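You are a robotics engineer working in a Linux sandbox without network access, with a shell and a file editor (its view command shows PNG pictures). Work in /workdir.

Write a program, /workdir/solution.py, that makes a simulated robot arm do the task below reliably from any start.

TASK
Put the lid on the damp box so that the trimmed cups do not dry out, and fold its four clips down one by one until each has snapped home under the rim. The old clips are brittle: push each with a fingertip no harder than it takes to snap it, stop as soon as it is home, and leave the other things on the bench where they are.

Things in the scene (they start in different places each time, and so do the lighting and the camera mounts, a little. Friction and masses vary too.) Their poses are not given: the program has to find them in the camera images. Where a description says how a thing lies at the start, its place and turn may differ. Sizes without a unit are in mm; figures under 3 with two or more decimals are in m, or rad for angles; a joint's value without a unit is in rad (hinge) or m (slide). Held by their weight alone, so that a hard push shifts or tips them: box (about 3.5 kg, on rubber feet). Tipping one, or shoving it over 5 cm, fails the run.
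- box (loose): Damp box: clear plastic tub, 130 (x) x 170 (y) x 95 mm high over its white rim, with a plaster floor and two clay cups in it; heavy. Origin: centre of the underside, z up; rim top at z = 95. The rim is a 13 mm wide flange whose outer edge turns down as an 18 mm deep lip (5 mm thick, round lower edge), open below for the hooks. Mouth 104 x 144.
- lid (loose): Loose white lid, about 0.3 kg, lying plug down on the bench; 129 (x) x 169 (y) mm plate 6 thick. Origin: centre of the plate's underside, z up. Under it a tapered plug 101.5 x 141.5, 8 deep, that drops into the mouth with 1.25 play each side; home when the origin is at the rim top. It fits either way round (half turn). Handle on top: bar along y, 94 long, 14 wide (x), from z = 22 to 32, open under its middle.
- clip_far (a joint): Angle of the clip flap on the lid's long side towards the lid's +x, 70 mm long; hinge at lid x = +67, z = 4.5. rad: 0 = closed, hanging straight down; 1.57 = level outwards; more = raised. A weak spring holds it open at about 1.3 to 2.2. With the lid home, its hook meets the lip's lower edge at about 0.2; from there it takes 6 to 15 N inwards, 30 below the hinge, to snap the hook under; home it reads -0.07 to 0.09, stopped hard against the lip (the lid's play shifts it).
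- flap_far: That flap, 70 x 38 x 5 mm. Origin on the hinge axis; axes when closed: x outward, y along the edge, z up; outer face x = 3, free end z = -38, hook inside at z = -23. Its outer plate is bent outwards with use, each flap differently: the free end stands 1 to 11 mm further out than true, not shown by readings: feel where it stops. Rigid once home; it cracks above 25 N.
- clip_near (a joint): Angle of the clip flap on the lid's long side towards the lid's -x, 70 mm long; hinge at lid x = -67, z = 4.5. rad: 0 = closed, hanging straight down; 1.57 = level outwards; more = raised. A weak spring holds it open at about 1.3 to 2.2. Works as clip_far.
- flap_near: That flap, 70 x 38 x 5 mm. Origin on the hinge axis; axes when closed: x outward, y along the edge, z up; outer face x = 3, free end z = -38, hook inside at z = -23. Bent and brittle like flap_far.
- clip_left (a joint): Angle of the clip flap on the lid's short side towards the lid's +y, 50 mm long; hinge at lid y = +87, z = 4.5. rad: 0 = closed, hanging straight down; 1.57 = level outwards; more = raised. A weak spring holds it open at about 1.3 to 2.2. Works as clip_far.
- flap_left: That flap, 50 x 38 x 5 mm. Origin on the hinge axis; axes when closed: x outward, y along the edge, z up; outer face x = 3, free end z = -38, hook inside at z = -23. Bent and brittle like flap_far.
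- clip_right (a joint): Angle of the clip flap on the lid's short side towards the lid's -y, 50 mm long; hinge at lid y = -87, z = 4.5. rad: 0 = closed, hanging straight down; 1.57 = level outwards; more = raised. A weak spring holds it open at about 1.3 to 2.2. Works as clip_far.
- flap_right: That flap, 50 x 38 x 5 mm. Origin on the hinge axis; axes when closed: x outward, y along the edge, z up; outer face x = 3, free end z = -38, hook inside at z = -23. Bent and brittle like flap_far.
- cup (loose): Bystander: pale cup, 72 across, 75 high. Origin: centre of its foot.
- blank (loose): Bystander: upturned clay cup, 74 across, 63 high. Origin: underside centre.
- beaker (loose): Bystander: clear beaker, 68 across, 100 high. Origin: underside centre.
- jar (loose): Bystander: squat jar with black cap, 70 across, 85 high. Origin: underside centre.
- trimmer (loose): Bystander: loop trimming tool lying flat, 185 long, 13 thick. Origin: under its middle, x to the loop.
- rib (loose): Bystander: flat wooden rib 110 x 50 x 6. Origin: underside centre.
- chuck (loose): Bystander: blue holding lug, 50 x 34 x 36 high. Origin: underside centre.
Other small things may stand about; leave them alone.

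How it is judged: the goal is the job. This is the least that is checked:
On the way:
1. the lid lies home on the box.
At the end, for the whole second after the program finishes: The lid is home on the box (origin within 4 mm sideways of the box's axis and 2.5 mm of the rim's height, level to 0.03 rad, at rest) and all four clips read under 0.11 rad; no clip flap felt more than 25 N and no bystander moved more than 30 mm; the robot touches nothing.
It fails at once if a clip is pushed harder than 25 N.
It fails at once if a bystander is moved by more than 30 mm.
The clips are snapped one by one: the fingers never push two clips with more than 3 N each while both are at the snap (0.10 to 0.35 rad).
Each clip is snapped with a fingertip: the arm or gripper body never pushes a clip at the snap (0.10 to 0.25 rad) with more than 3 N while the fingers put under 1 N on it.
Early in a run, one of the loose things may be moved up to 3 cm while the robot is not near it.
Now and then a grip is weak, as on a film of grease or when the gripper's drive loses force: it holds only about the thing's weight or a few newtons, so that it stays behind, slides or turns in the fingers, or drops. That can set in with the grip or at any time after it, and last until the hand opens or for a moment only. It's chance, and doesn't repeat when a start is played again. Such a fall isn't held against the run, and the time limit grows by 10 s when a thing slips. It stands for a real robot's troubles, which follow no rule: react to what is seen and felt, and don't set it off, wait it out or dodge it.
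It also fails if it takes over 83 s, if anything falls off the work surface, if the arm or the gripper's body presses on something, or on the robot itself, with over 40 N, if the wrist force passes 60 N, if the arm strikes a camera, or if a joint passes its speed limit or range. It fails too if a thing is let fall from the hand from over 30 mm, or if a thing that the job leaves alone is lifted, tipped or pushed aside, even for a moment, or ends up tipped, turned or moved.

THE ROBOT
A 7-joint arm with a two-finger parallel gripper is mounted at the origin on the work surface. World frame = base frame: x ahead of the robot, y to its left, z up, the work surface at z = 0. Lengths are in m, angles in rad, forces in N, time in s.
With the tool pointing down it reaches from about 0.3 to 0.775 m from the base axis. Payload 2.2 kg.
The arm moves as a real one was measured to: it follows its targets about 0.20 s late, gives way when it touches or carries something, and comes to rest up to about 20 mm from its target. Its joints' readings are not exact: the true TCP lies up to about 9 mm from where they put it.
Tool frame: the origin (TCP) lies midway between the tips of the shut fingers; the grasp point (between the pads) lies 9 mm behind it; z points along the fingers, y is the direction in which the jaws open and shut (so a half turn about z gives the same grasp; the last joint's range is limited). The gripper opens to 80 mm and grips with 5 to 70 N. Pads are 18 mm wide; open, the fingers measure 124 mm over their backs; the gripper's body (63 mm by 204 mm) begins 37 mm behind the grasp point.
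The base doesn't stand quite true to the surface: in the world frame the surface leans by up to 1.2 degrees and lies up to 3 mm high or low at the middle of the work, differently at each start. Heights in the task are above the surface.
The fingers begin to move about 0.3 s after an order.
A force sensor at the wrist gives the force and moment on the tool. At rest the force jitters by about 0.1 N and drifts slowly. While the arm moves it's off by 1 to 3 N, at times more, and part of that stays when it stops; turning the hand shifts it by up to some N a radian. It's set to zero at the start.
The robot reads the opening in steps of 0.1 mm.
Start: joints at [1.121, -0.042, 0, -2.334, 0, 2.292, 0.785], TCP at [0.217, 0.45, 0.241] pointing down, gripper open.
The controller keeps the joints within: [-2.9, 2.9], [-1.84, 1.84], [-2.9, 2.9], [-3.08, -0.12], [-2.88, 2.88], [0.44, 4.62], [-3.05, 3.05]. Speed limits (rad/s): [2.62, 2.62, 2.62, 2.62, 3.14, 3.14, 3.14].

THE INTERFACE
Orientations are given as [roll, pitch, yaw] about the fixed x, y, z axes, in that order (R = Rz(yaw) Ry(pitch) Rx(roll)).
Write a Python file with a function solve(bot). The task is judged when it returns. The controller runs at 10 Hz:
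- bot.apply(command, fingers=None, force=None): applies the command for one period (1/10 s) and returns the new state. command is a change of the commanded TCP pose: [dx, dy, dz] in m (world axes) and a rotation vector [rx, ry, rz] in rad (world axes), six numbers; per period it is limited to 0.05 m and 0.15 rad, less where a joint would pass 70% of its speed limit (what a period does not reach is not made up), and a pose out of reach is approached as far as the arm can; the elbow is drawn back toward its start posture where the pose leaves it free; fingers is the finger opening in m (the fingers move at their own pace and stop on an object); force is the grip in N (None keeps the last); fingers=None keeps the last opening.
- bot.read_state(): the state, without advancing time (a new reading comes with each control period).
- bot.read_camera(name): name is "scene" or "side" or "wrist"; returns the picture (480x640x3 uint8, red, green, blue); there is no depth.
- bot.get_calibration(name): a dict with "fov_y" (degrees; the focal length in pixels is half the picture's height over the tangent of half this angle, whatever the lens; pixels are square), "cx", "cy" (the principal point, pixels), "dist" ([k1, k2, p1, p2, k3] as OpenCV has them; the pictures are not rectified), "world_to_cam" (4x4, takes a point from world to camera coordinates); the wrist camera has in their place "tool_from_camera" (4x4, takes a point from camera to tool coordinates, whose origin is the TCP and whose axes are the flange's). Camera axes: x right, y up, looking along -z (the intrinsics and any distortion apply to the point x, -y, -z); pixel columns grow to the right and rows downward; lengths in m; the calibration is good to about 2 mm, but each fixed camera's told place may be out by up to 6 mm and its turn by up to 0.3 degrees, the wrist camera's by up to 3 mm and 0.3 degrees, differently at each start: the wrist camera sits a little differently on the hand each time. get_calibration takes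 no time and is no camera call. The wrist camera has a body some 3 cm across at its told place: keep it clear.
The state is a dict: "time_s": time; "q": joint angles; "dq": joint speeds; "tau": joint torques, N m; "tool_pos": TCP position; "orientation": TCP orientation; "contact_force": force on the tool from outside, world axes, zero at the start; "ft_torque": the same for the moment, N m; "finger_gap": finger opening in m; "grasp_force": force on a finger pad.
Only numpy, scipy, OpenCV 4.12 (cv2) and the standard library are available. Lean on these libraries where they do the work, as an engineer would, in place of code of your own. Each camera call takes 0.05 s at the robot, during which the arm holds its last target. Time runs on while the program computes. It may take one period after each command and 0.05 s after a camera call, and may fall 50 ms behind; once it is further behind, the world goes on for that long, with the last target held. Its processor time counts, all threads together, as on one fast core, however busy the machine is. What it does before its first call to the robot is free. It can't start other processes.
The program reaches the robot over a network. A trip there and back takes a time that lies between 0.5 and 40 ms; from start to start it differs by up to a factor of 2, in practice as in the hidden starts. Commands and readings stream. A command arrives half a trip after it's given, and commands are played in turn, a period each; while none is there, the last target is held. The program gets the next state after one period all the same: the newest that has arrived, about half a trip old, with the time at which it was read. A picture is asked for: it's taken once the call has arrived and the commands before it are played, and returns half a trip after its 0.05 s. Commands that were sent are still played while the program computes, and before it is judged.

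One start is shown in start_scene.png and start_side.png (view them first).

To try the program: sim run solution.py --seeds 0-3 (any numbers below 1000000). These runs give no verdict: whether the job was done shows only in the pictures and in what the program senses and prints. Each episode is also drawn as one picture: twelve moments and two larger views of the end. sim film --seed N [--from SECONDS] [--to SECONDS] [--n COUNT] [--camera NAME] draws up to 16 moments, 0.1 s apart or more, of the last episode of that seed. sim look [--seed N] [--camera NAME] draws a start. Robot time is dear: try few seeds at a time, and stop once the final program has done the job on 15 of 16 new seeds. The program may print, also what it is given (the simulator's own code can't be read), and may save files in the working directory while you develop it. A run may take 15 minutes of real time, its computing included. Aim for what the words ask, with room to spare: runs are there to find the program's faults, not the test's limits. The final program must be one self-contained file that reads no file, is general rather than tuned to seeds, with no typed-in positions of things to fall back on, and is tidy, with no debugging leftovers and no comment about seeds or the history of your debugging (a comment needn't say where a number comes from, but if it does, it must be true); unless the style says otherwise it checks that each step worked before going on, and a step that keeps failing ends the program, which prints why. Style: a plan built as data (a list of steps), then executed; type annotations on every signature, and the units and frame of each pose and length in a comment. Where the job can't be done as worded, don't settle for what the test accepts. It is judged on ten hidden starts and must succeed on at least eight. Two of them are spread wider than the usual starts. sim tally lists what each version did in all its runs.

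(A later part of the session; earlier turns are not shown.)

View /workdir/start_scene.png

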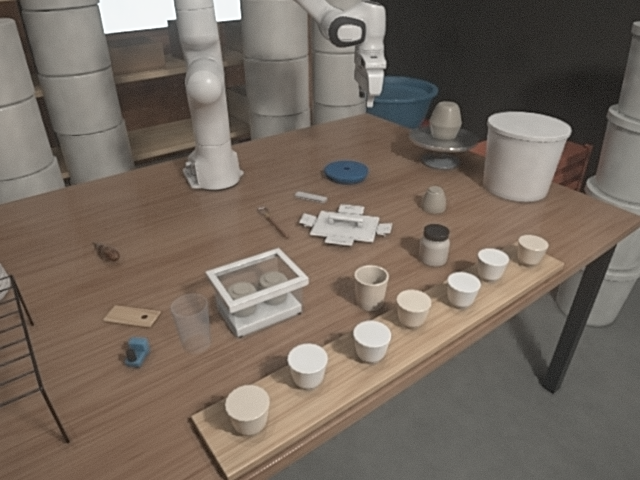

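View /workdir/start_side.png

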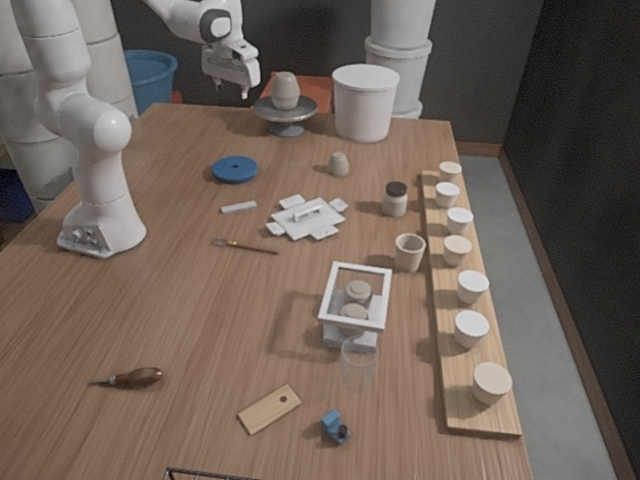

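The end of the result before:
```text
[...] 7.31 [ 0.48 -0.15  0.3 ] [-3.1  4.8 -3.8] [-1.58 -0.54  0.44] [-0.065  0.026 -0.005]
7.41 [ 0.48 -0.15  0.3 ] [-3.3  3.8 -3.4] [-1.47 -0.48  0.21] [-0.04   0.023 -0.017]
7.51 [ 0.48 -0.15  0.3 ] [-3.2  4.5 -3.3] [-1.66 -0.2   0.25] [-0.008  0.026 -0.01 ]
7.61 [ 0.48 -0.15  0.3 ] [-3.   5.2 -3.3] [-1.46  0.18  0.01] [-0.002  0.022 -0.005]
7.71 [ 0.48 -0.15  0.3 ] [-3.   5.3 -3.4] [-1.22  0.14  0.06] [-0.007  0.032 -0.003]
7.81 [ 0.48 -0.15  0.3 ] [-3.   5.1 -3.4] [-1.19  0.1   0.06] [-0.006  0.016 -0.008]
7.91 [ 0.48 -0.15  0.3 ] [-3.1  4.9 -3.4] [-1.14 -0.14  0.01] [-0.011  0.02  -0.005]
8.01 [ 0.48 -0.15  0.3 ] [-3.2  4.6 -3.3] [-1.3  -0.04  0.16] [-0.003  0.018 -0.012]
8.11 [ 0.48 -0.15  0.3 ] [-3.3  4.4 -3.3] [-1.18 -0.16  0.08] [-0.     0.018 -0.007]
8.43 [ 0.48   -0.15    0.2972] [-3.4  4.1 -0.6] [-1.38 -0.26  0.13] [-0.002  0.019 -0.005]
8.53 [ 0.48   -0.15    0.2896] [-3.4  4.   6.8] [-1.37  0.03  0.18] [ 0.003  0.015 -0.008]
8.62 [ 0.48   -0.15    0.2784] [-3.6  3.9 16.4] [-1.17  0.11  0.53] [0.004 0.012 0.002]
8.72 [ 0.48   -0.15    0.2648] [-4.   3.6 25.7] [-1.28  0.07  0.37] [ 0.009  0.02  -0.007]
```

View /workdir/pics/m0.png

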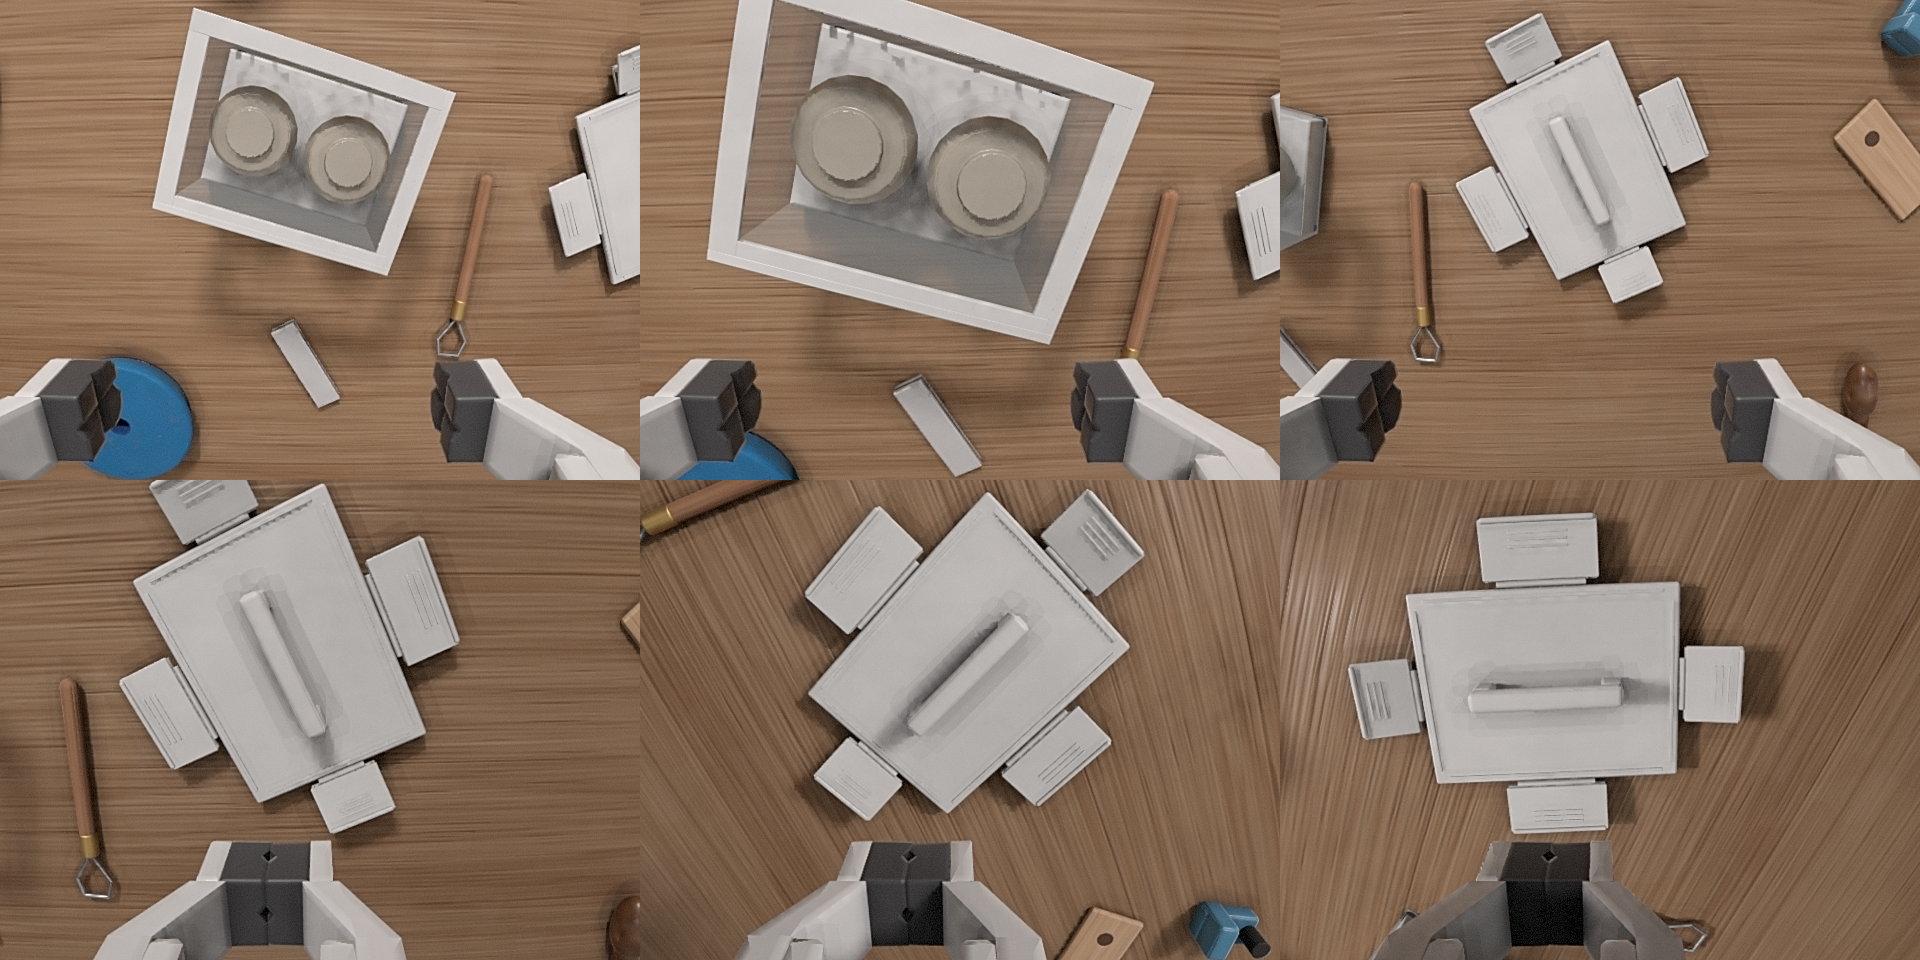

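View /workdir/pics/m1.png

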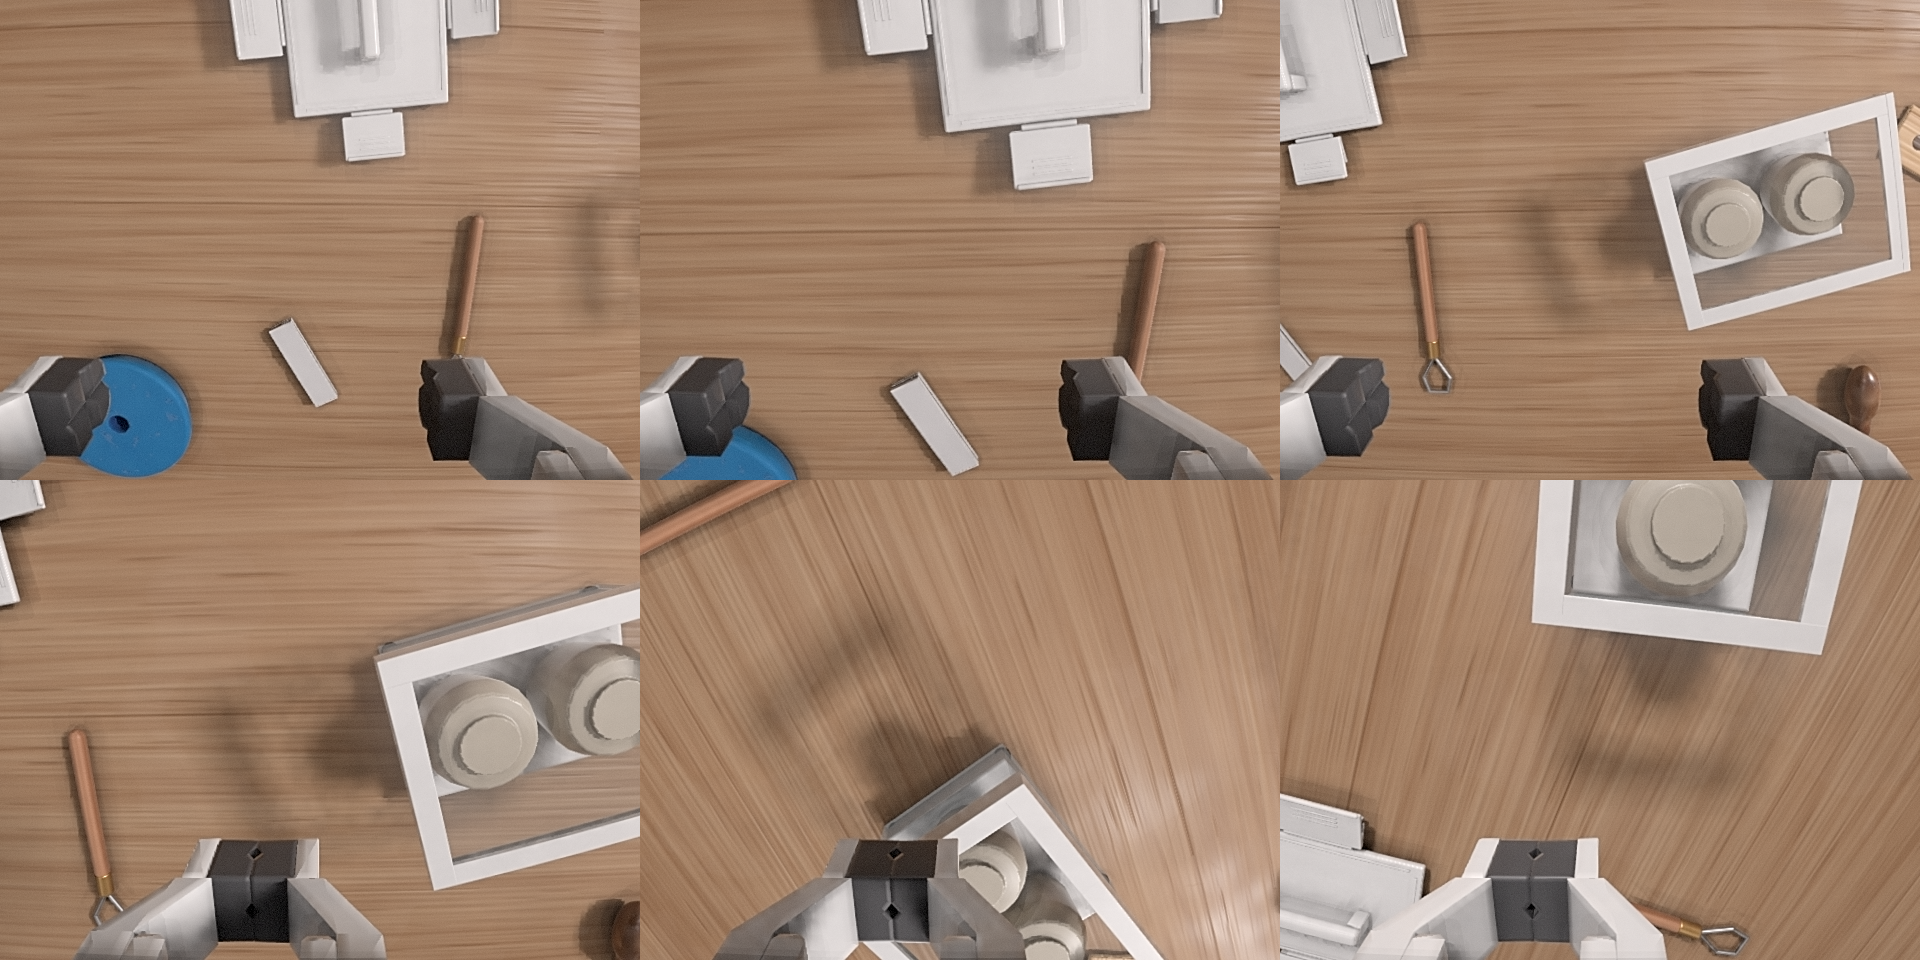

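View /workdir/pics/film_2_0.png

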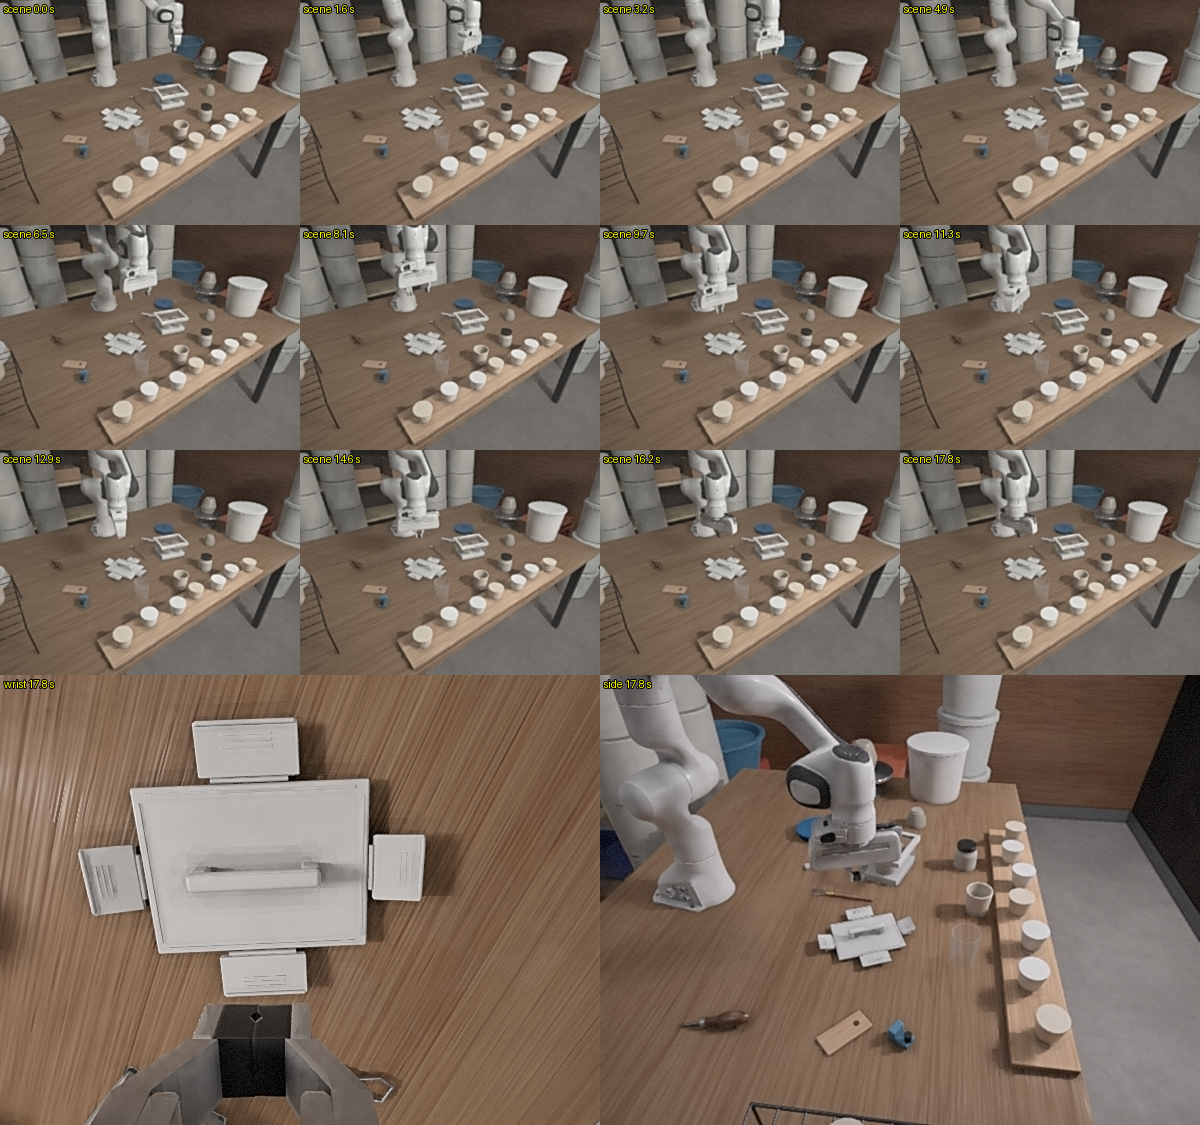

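```bash
cd /workdir; cat > dev/probe2.py <<'E'
import numpy as np, pickle
def solve(bot):
    D={'cal':{n:bot.get_calibration(n) for n in('scene','side','wrist')}}
    D['shots']=[(n,bot.read_camera(n),bot.read_state()) for n in ('scene','side','wrist')]
    k='%06d'%(abs(D['cal']['scene']['world_to_cam'][0,3])*1e6); print(k)
    pickle.dump(D,open(f'/workdir/dev/data/s_{k}.pkl','wb'))
E
sim run dev/probe2.py --seeds 2-13 | grep -v -e peaks -e drawn -e printed | paste - -
python3 -c "
import cv2,numpy as np,pickle
D=pickle.load(open('dev/data/p1_0.pkl','rb'))
im=[s[1][:,:,::-1] for s in D['shots'] if s[0]=='wrist']
a=cv2.resize(im[6][80:320,100:420],None,fx=3,fy=3,interpolation=cv2.INTER_NEAREST)
b=cv2.resize(im[2][40:280,300:620],None,fx=3,fy=3,interpolation=cv2.INTER_NEAREST)
cv2.imwrite('pics/m.png',np.hstack([a,b]))
print(im[2][200,66:84]); print(im[6][108:122,170])"
```

View /workdir/pics/m.png

```text
seed 2: ran (1.53 s)	    317404
seed 3: ran (1.51 s)	    317649
seed 4: ran (1.52 s)	    324034
seed 5: ran (1.51 s)	    330754
seed 6: ran (1.52 s)	    335493
seed 7: ran (1.52 s)	    331476
seed 8: ran (1.52 s)	    301034
seed 9: ran (1.5 s)	    345085
seed 10: ran (1.52 s)	    354686
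seed 11: ran (1.52 s)	    305069
seed 12: ran (1.52 s)	    311648
seed 13: ran (1.5 s)	    314571
12 run	
[[105 132 164]
 [106 133 165]
 [105 132 163]
 [109 135 166]
 [106 131 160]
 [106 128 153]
 [109 126 147]
 [175 187 202]
 [197 204 215]
 [194 198 205]
 [193 197 202]
 [194 197 201]
 [194 197 201]
 [196 198 202]
 [192 195 199]
 [198 200 205]
 [192 195 199]
 [195 197 202]]
[[ 65  81 103]
 [ 57  72  92]
 [ 57  69  86]
 [ 99 108 121]
 [152 159 168]
 [181 185 192]
 [186 189 195]
 [181 183 188]
 [184 186 191]
 [185 187 192]
 [167 169 173]
 [169 171 175]
 [167 169 174]
 [164 166 170]]
```

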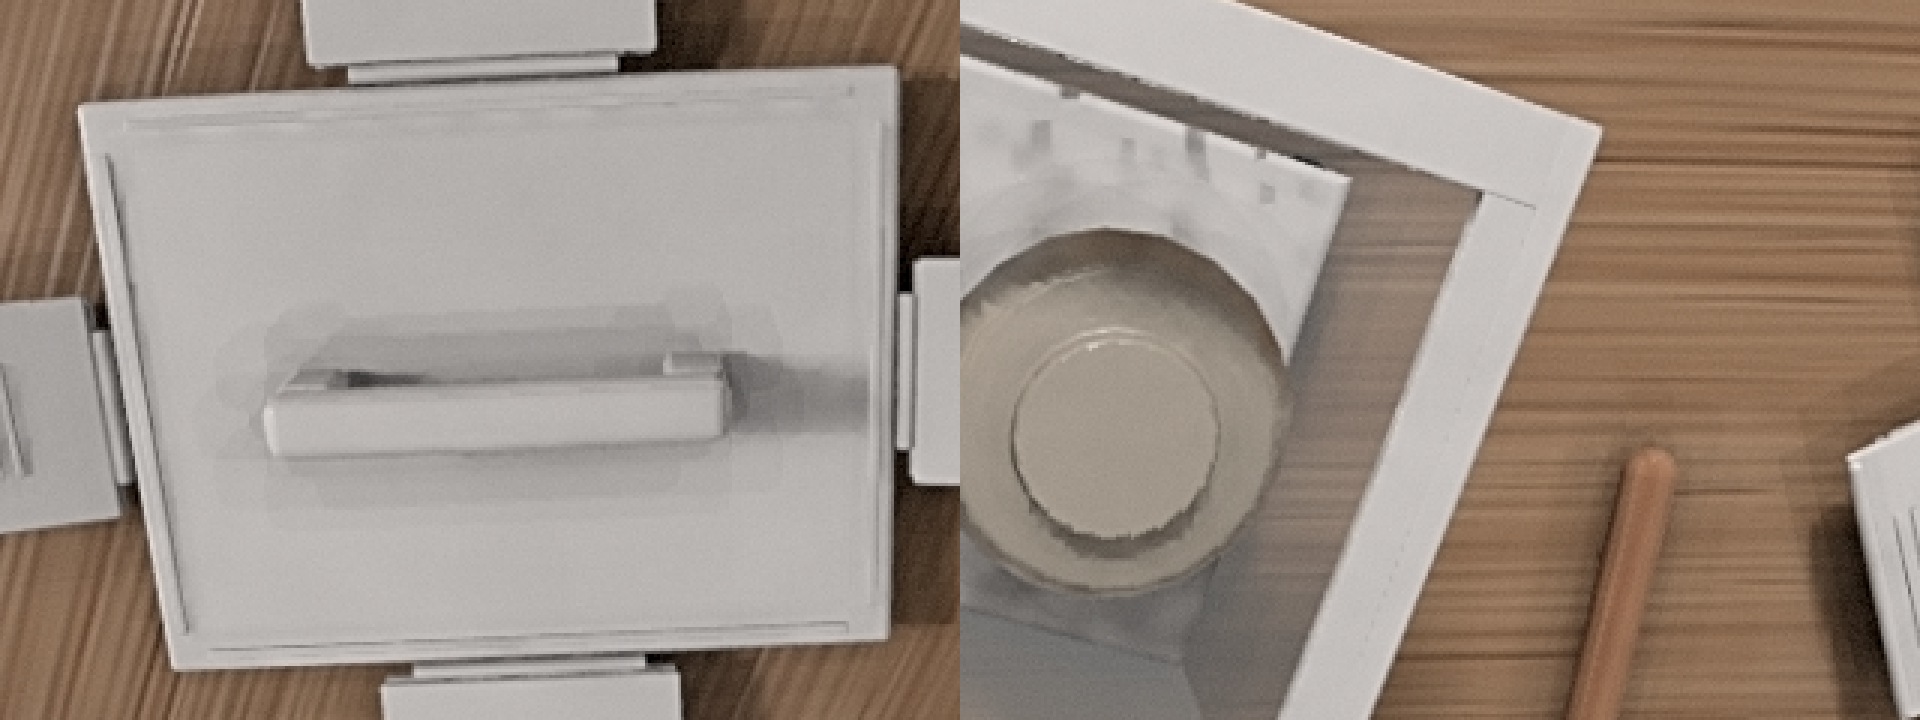

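```bash
cd /workdir; cat > dev/vision.py <<'E'
from __future__ import annotations

from dataclasses import dataclass, field
from typing import Any, Callable

import cv2
import numpy as np
from scipy.ndimage import gaussian_filter1d, map_coordinates
from scipy.optimize import least_squares
from scipy.spatial.transform import Rotation

Array = np.ndarray
cv2.setNumThreads(1)

# ---------------------------------------------------------------- geometry

RIM_HEIGHT = 0.095                 # m, rim top above the bench
PLUG_DEPTH = 0.008                 # m, lid origin above the bench when the lid lies on it
PLATE_TOP = 0.006                  # m, lid frame z


def pose(position: Any = (0.0, 0.0, 0.0), rpy: Any = (0.0, 0.0, 0.0)) -> Array:
    """4x4 pose from a position (m) and roll, pitch, yaw (rad), in the caller's frame."""
    result = np.eye(4)
    result[:3, :3] = Rotation.from_euler("xyz", rpy).as_matrix()
    result[:3, 3] = position
    return result


def shifted(start: Array, twist: Array) -> Array:
    """`start` moved by twist[:3] (m) and turned about its origin by twist[3:] (rad), parent axes."""
    result = start.copy()
    result[:3, :3] = Rotation.from_rotvec(twist[3:]).as_matrix() @ start[:3, :3]
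    result[:3, 3] += twist[:3]
    return result


def difference(end: Array, start: Array) -> Array:
    """The twist (m, rad, parent axes) for which shifted(start, twist) is `end`."""
    turn = Rotation.from_matrix(end[:3, :3] @ start[:3, :3].T).as_rotvec()
    return np.r_[end[:3, 3] - start[:3, 3], turn]


def transform(frame: Array, points: Array) -> Array:
    """Points (m, N x 3 or 3) from `frame` to its parent frame."""
    return points @ frame[:3, :3].T + frame[:3, 3]


def yaw_of(frame: Array) -> float:
    """Heading (rad) of the frame's x axis about its parent's z axis."""
    return float(np.arctan2(frame[1, 0], frame[0, 0]))


# ---------------------------------------------------------------- vision


@dataclass
class View:
    """One picture with its camera model."""

    image: Array        # rows x columns x RGB
    intrinsics: Array   # 3x3, pixels
    distortion: Array   # OpenCV coefficients
    camera: Array       # camera pose in the world frame, m; OpenCV axes (y down, looking along z)

    def project(self, points: Array) -> Array:
        """Pixels (column, row) of points (m, world frame); far off the picture if out of view."""
        local = transform(np.linalg.inv(self.camera), points)
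        local[np.hypot(local[:, 0], local[:, 1]) > 1.3 * local[:, 2]] = (1.3, 0.0, 1.0)
        pixels, _ = cv2.projectPoints(local, np.zeros(3), np.zeros(3), self.intrinsics, self.distortion)
        return pixels[:, 0]


@dataclass(frozen=True)
class Shape:
    """What a white, rectangular thing looks like. Lengths in m, in the thing's own frame."""

    top: float          # z of the white top face
    template: Callable[[Array, Array], Array]   # (|x|, |y|) -> +1 white, -1 not white, 0 unknown
    points: Array       # N x 3, on the top face's edges
    normals: Array      # N x 3, pointing away from the white face
    drops: Array        # N, height of the white side face under each point
    sides: Array        # N, index of the straight edge that each point lies on


def rectangle_edges(half: tuple[float, float], z: float, sign: float, drop: float,
                    skip: tuple[float, float]) -> Array:
    """Rows (point, normal, drop, side) round a rectangle with half sizes `half` (m, own frame).

    `skip` is the half length (m) left out in the middle of the x and of the y sides.
    """
    rows = []
    for side, (axis, direction) in enumerate(((0, 1), (0, -1), (1, 1), (1, -1))):
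        reach = np.arange(skip[axis] + 0.001, half[1 - axis] - 0.003, 0.002)
        for along in np.r_[-reach, reach]:
            point, normal = np.array([along, along, z]), np.zeros(3)
            point[axis], normal[axis] = direction * half[axis], direction * sign
            rows.append([*point, *normal, drop, side])
    return np.array(rows)


def make_shape(top: float, template: Callable[[Array, Array], Array], edges: Array) -> Shape:
    """A Shape from the rows of rectangle_edges; `top` in m, own frame."""
    return Shape(top, template, edges[:, :3], edges[:, 3:6], edges[:, 6], edges[:, 7].astype(int))


def rim_template(x: Array, y: Array) -> Array:
    """The rim from above; x, y in m, rim frame."""
    out = np.maximum(x - 0.065, y - 0.085)
    return 1.0 * (np.abs(out + 0.0065) < 0.0065) - 1.0 * (np.abs(np.abs(out + 0.0065) - 0.015) < 0.006)


def lid_template(x: Array, y: Array) -> Array:
    """The lid with open flaps from above; x, y in m, lid frame."""
    white = ((x < 0.0645) & (y < 0.0845)) | ((x < 0.092) & (y < 0.033)) | ((x < 0.023) & (y < 0.112))
    corner = (x > 0.030) & (y > 0.040) & ((x > 0.067) | (y > 0.087)) & (x < 0.095) & (y < 0.115)
    return 1.0 * white - 1.0 * corner


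# The rim frame is the box frame raised to the rim top: a lid that is home lies on it.
RIM = make_shape(0.0, rim_template, np.vstack([
    rectangle_edges((0.065, 0.085), 0.0, 1.0, 0.018, (0.0, 0.0)),
    rectangle_edges((0.052, 0.072), 0.0, -1.0, 0.0, (0.0, 0.0))]))
LID = make_shape(PLATE_TOP, lid_template,
                 rectangle_edges((0.0645, 0.0845), 0.0055, 1.0, 0.005, (0.039, 0.029)))


def search(views: list[View], shape: Shape, height: float, low: Array, high: Array,
           slack: float) -> tuple[Array, float]:
    """Template search for a level thing; returns its pose (world frame, m) and a score in -1..1.

    Its origin is sought at `height` between the corners `low` and `high` (x, y; m, world frame).
    The views may disagree by `slack` (m).
    """
    cell, radius = 0.004, 36      # m per cell; template radius in cells
    xs, ys = (np.arange(a - radius * cell, b + radius * cell, cell) for a, b in zip(low, high))
    grid = np.stack(np.meshgrid(xs, ys, [height + shape.top], indexing="ij"), axis=-1)
    plans = []
    for view in views:
        colour = view.image.astype(np.float32)
        white = np.clip(2.0 * colour[..., 2] - colour[..., 0], 0.0, None)
        pixels = view.project(grid.reshape(-1, 3)).reshape(len(xs), len(ys), 2).astype(np.float32)
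        plans.append(cv2.remap(white, pixels, None, cv2.INTER_LINEAR, borderValue=float(np.median(white))))
    u, v = np.mgrid[-radius:radius + 1, -radius:radius + 1] * cell
    spread = np.ones((2 * round(slack / cell) + 1,) * 2, np.uint8)
    best = (np.eye(4), -1.0)
    for yaw in np.radians(np.arange(-90, 90, 5)):
        c, s = np.cos(yaw), np.sin(yaw)
        template = shape.template(np.abs(c * u + s * v), np.abs(c * v - s * u)).astype(np.float32)
        mask = (template != 0).astype(np.float32)
        maps = [np.nan_to_num(cv2.matchTemplate(plan, template, cv2.TM_CCOEFF_NORMED, mask=mask),
                              posinf=0.0, neginf=0.0) for plan in plans]
        scores = np.mean([0.9 * cv2.dilate(m, spread) + 0.1 * m for m in maps], axis=0)
        i, j = np.unravel_index(np.argmax(scores), scores.shape)
        if scores[i, j] > best[1]:
            best = (pose((xs[i + radius], ys[j + radius], height), (0.0, 0.0, yaw)), float(scores[i, j]))
    return best


def find_edges(view: View, shape: Shape, guess: Array, reach: int) -> tuple[Array, Array, Array, Array]:
    """Bright-to-dark edges within `reach` pixels of the outline at pose `guess` (world frame, m).

    Returns model points (m, own frame), edge pixels, unit normals in the picture, side indices.
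    """
    eye = transform(np.linalg.inv(guess), view.camera[:3, 3])
    points = shape.points.copy()
    points[:, 2] -= shape.drops * (np.sum((eye - points) * shape.normals, axis=1) > 0)
    pixels = view.project(transform(guess, points))
    along = view.project(transform(guess, points + 0.001 * np.cross(shape.normals, (0, 0, 1)))) - pixels
    normals = along[:, ::-1] * (1, -1) / (np.linalg.norm(along, axis=1, keepdims=True) + 1e-9)
    outward = view.project(transform(guess, points + 0.001 * shape.normals)) - pixels
    normals *= np.sign(np.sum(normals * outward, axis=1, keepdims=True))
    offsets = np.arange(-reach - 1.0, reach + 1.1, 0.5)
    samples = pixels[:, None] + offsets[:, None] * normals[:, None]
    inside = np.all((samples > 1) & (samples < np.array(view.image.shape[1::-1]) - 2), axis=(1, 2))
    blue = map_coordinates(view.image[..., 2], [samples[..., 1], samples[..., 0]], output=float, order=1)
    fall = -gaussian_filter1d(blue, 1.4, axis=1, order=1, mode="nearest")
    rows, peak = np.arange(len(points)), np.argmax(fall[:, 1:-1], axis=1) + 1
    before, at, after = (fall[rows, peak + k] for k in (-1, 0, 1))
    good = inside & (at > 3.0) & (at >= np.maximum(before, after))
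    offset = offsets[peak] + 0.25 * (before - after) / np.minimum(before - 2 * at + after, -1e-6)
    return points[good], (pixels + offset[:, None] * normals)[good], normals[good], shape.sides[good]


def fit(views: list[View], shape: Shape, guess: Array, spread: Array,
        reaches: tuple[int, ...]) -> tuple[Array, Array]:
    """Refine a pose (world frame, m) on the edges in the views.

    `spread` is the guess's uncertainty (m, rad; world axes), `reaches` the search range of each
    round (pixels). Also returns, per side, the share of its edge points that match the fit.
    """
    def misses(twist: Array) -> Array:
        frame = shifted(guess, twist)
        return np.concatenate([np.sum((view.project(transform(frame, points)) - pixels) * normals, axis=1)
                               for view, (points, pixels, normals, _) in seen])

    def residuals(scaled: Array) -> Array:
        return np.r_[misses(scaled * spread), scaled]

    def loss(squares: Array) -> Array:
        rho = np.array([np.log1p(squares), 1 / (1 + squares), -1 / (1 + squares) ** 2])
        rho[:, -6:] = squares[-6:], np.ones(6), np.zeros(6)
        return rho

    scaled = np.zeros(6)
    for reach in reaches:
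        seen = [(view, find_edges(view, shape, shifted(guess, scaled * spread), reach)) for view in views]
        seen = [(view, edges) for view, edges in seen if len(edges[0])]
        if not seen:
            return guess, np.zeros(4)
        scaled = least_squares(residuals, scaled, loss=loss, f_scale=0.2 * reach, max_nfev=12).x
    sides = np.concatenate([edges[3] for _, edges in seen])[np.abs(misses(scaled * spread)) < 1.0]
    return shifted(guess, scaled * spread), np.bincount(sides, minlength=4) / np.bincount(shape.sides) / len(views)


def make_view(image: Array, calibration: dict[str, Any], tool: Array) -> View:
    """A View from a picture; `tool` (world frame, m) places the wrist camera."""
    focal = image.shape[0] / 2 / np.tan(np.radians(calibration["fov_y"]) / 2)
    intrinsics = np.array([[focal, 0, calibration["cx"]], [0, focal, calibration["cy"]], [0, 0, 1.0]])
    if "tool_from_camera" in calibration:
        camera = tool @ np.asarray(calibration["tool_from_camera"])
    else:
        camera = np.linalg.inv(calibration["world_to_cam"])
    return View(image, intrinsics, np.asarray(calibration["dist"], float), camera @ np.diag([1.0, -1, -1, 1]))
E
cat > dev/t1.py <<'E'
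import sys,glob,pickle,time; sys.path.insert(0,'dev')
from vision import *
np.set_printoptions(precision=3,suppress=True,linewidth=200)
def draw(v,shape,T,im):
    for p in v.project(transform(T,shape.points))[::2]: cv2.circle(im,(int(round(p[0])),int(round(p[1]))),0,(0,0,255),-1)
def desc(T): return np.r_[T[:3,3]*1e3,np.degrees(Rotation.from_matrix(T[:3,:3]).as_euler('xyz'))].round(1)
if __name__=='__main__':
  ims=[]
  for f in sorted(glob.glob('dev/data/p1*'))+sorted(glob.glob('dev/data/s_*')):
    D=pickle.load(open(f,'rb'))
    V=[make_view(i,D['cal'][n],pose(s['tool_pos'],s['orientation'])) for n,i,s in D['shots']]
    t=time.process_time()
    lo,hi=np.array([.3,-.42]),np.array([.78,.42])
    B,sb=search(V[:2],RIM,RIM_HEIGHT,lo,hi,.008); L,sl=search(V[:2],LID,PLUG_DEPTH,lo,hi,.008)
    print(f,desc(B),round(sb,2),desc(L),round(sl,2),round(time.process_time()-t,2))
    im=V[1].image[:,:,::-1].copy(); draw(V[1],RIM,B,im); draw(V[1],LID,L,im); ims.append(im[120:420,160:480])
    for v in V[:2]:
        t=time.process_time()
        b,_=search([v],RIM,RIM_HEIGHT,B[:2,3]-.03,B[:2,3]+.03,0)
        T,q=fit([v],RIM,b,np.array([.01,.01,1e-4,1e-4,1e-4,.1]),(3,2,2)); print('   ',desc(T),q,round(_,2),round(time.process_time()-t,2))
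    if 'p1' in f:
      for (n,_,s),v in list(zip(D['shots'],V))[3:]:
        if n!='wrist': continue
        for nm,sh,G in(('rim',RIM,B),('lid',LID,L)):
            t=time.process_time()
            g,sc=search([v],sh,G[2,3],G[:2,3]-.04,G[:2,3]+.04,0)
            if sc<.5: continue
            T,q=fit([v],sh,g,np.array([.01,.01,.01,.02,.02,.1]),(14,7,3,2)); print('  w',nm,s['tool_pos'],desc(T),q,round(sc,2),round(time.process_time()-t,2))
  ims+= [ims[0]*0]*(15-len(ims))
  cv2.imwrite('pics/m.png',np.vstack([np.hstack(ims[i:i+5]) for i in (0,5,10)]))
E
OMP_NUM_THREADS=1 python3 dev/t1.py
```

View /workdir/pics/m.png

```text
dev/data/p1_0.pkl [500. 192.  95.   0.   0. -15.] 0.66 [ 476. -144.    8.    0.    0.  -65.] 0.93 5.99
    [489.9 200.3  95.    0.    0.  -16.3] [1.    0.793 1.    0.027] 0.64 0.65
    [507.5 186.1  95.    0.    0.  -17. ] [0.953 0.913 0.873 0.609] 0.79 0.83
  w rim [0.476 0.169 0.297] [514.2 171.  105.    0.4  -0.3 -16.3] [1.    0.547 1.    0.773] 0.72 0.88
  w rim [0.478 0.169 0.199] [513.4 173.  104.7   0.5  -0.4 -16.1] [0.733 0.547 0.936 0.564] 0.66 0.69
  w lid [ 0.477 -0.146  0.297] [ 491.4 -142.8   12.2    0.    -0.1  -66. ] [1. 1. 1. 1.] 0.96 0.65
  w lid [ 0.477 -0.148  0.199] [ 492.2 -140.6   12.     0.1   -0.   -65.8] [1. 1. 1. 1.] 0.97 0.63
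  w lid [ 0.477 -0.148  0.199] [ 492.9 -142.3   11.7   -0.2    0.1  -65.8] [1. 1. 1. 1.] 0.95 0.68
  w lid [ 0.477 -0.147  0.199] [ 493.3 -139.2   11.9    0.4   -0.3  -65.8] [1. 1. 1. 1.] 0.95 0.7
dev/data/p1_1.pkl [ 472. -288.   95.    0.    0.   15.] 0.79 [624. 120.   8.   0.   0. -85.] 0.92 7.48
    [ 469.7 -282.9   95.    -0.     0.    15. ] [0.7   1.    0.755 1.   ] 0.82 0.73
    [ 468.  -283.5   95.     0.     0.    15.2] [0.993 1.    0.564 0.927] 0.75 0.67
  w lid [0.476 0.169 0.297] [602.1 140.2   6.3   0.   -0.2   7.6] [0.  0.5 0.  0.5] 0.54 0.8
  w rim [ 0.477 -0.146  0.297] [ 466.6 -289.   101.3   -0.9    1.4   15.8] [0.453 1.    1.    1.   ] 0.86 0.75
  w rim [ 0.477 -0.148  0.199] [ 463.2 -289.5   92.4   -0.5    4.3   15.9] [0.48  0.7   0.864 0.   ] 0.59 0.75
  w lid [ 0.477 -0.147  0.199] [582.4  92.4   8.1  -0.    0.  -66.7] [0.048 0.    0.    0.062] 0.58 0.82
dev/data/s_301034.pkl [580. 100.  95.   0.   0.  10.] 0.72 [ 596. -144.    8.    0.    0.   85.] 0.93 7.17
    [587.1 101.3  95.   -0.   -0.    9.5] [1.    0.68  0.909 0.527] 0.71 0.81
    [571.9 102.5  95.   -0.    0.    9.5] [1.    1.    0.909 0.636] 0.86 0.72
dev/data/s_305069.pkl [520.  64.  95.   0.   0. -15.] 0.7 [ 484. -180.    8.    0.    0.   10.] 0.96 6.34
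    [518.7  62.6  95.   -0.   -0.  -15.9] [1.    0.593 1.    0.636] 0.64 0.75
    [518.6  72.3  95.   -0.   -0.  -16.4] [0.913 0.767 0.927 0.727] 0.79 0.79
dev/data/s_311648.pkl [ 536. -128.   95.    0.    0.  -10.] 0.7 [472. 304.   8.   0.   0. -25.] 0.92 6.63
    [ 540.5 -128.6   95.    -0.    -0.   -11.5] [1.    0.393 0.827 0.773] 0.66 0.73
    [ 528.1 -119.8   95.    -0.    -0.   -10.5] [0.707 1.    0.664 0.909] 0.79 0.67
dev/data/s_314571.pkl [ 564. -216.   95.    0.    0.  -10.] 0.8 [540. 140.   8.   0.   0. -15.] 0.95 6.46
    [ 563.6 -216.9   95.    -0.     0.    -8.3] [1.    0.947 1.    0.464] 0.77 0.72
    [ 559.9 -214.2   95.     0.     0.    -7.8] [1.    0.993 1.    0.673] 0.84 0.65
dev/data/s_317404.pkl [464. 168.  95.   0.   0. -15.] 0.68 [ 536. -228.    8.    0.    0.   35.] 0.96 7.18
    [453.7 171.6  95.    0.    0.  -12.6] [1.    1.    1.    0.336] 0.61 0.69
    [462.6 168.5  95.    0.   -0.  -13.7] [0.947 0.56  1.    0.682] 0.79 0.69
dev/data/s_317649.pkl [ 544. -212.   95.    0.    0.    5.] 0.73 [484. 212.   8.   0.   0. -85.] 0.93 6.44
    [ 545.5 -210.3   95.    -0.    -0.     4. ] [0.933 0.367 1.    0.455] 0.69 0.78
    [ 542.8 -210.9   95.    -0.    -0.     2.8] [0.967 0.987 0.764 0.536] 0.8 0.7
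dev/data/s_324034.pkl [576. 276.  95.   0.   0. -15.] 0.72 [512. -68.   8.   0.   0. -30.] 0.94 6.88
    [564.1 281.1  95.    0.    0.  -15.1] [1.    0.987 1.    0.436] 0.65 0.82
    [573.8 275.   95.   -0.    0.  -15. ] [0.967 1.    0.945 0.573] 0.79 0.73
dev/data/s_330754.pkl [ 464. -132.   95.    0.    0.   -5.] 0.75 [540. 304.   8.   0.   0.  10.] 0.93 6.56
    [ 462.9 -132.8   95.     0.    -0.    -6.2] [1.    0.953 0.891 0.591] 0.72 0.74
    [ 459.5 -129.8   95.     0.     0.    -7.1] [0.62  0.96  0.982 0.9  ] 0.79 0.68
dev/data/s_331476.pkl [ 612. -168.   95.    0.    0.  -10.] 0.8 [524. 168.   8.   0.   0.  65.] 0.93 7.32
    [ 609.4 -166.9   95.     0.    -0.    -8.5] [1.    0.827 1.    0.373] 0.72 0.86
    [ 610.2 -169.8   95.     0.     0.    -8.8] [0.987 1.    0.918 0.591] 0.88 0.74
dev/data/s_335493.pkl [472.  92.  95.   0.   0.  -5.] 0.78 [636. -88.   8.   0.   0. -10.] 0.94 7.29
    [463.2  89.7  95.    0.    0.   -4. ] [1.    0.913 1.    0.509] 0.73 0.71
    [471.9  94.8  95.    0.    0.   -4.6] [0.653 1.    1.    0.682] 0.86 0.74
dev/data/s_345085.pkl [ 440. -212.   95.    0.    0.   10.] 0.77 [500. 188.   8.   0.   0.  55.] 0.93 7.03
    [ 437.7 -209.2   95.    -0.     0.     9.2] [1.    1.    1.    0.991] 0.72 0.64
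    [ 442.5 -209.6   95.    -0.     0.     9.8] [1.    1.    0.618 0.836] 0.82 0.7
dev/data/s_354686.pkl [668.  36.  95.   0.   0. -10.] 0.76 [ 572. -220.    8.    0.    0.  -65.] 0.93 6.82
    [667.4  32.6  95.    0.    0.  -12.1] [1.    1.    1.    0.473] 0.7 0.62
    [665.2  38.7  95.    0.    0.  -11.7] [0.947 0.987 0.918 0.691] 0.86 0.61
```

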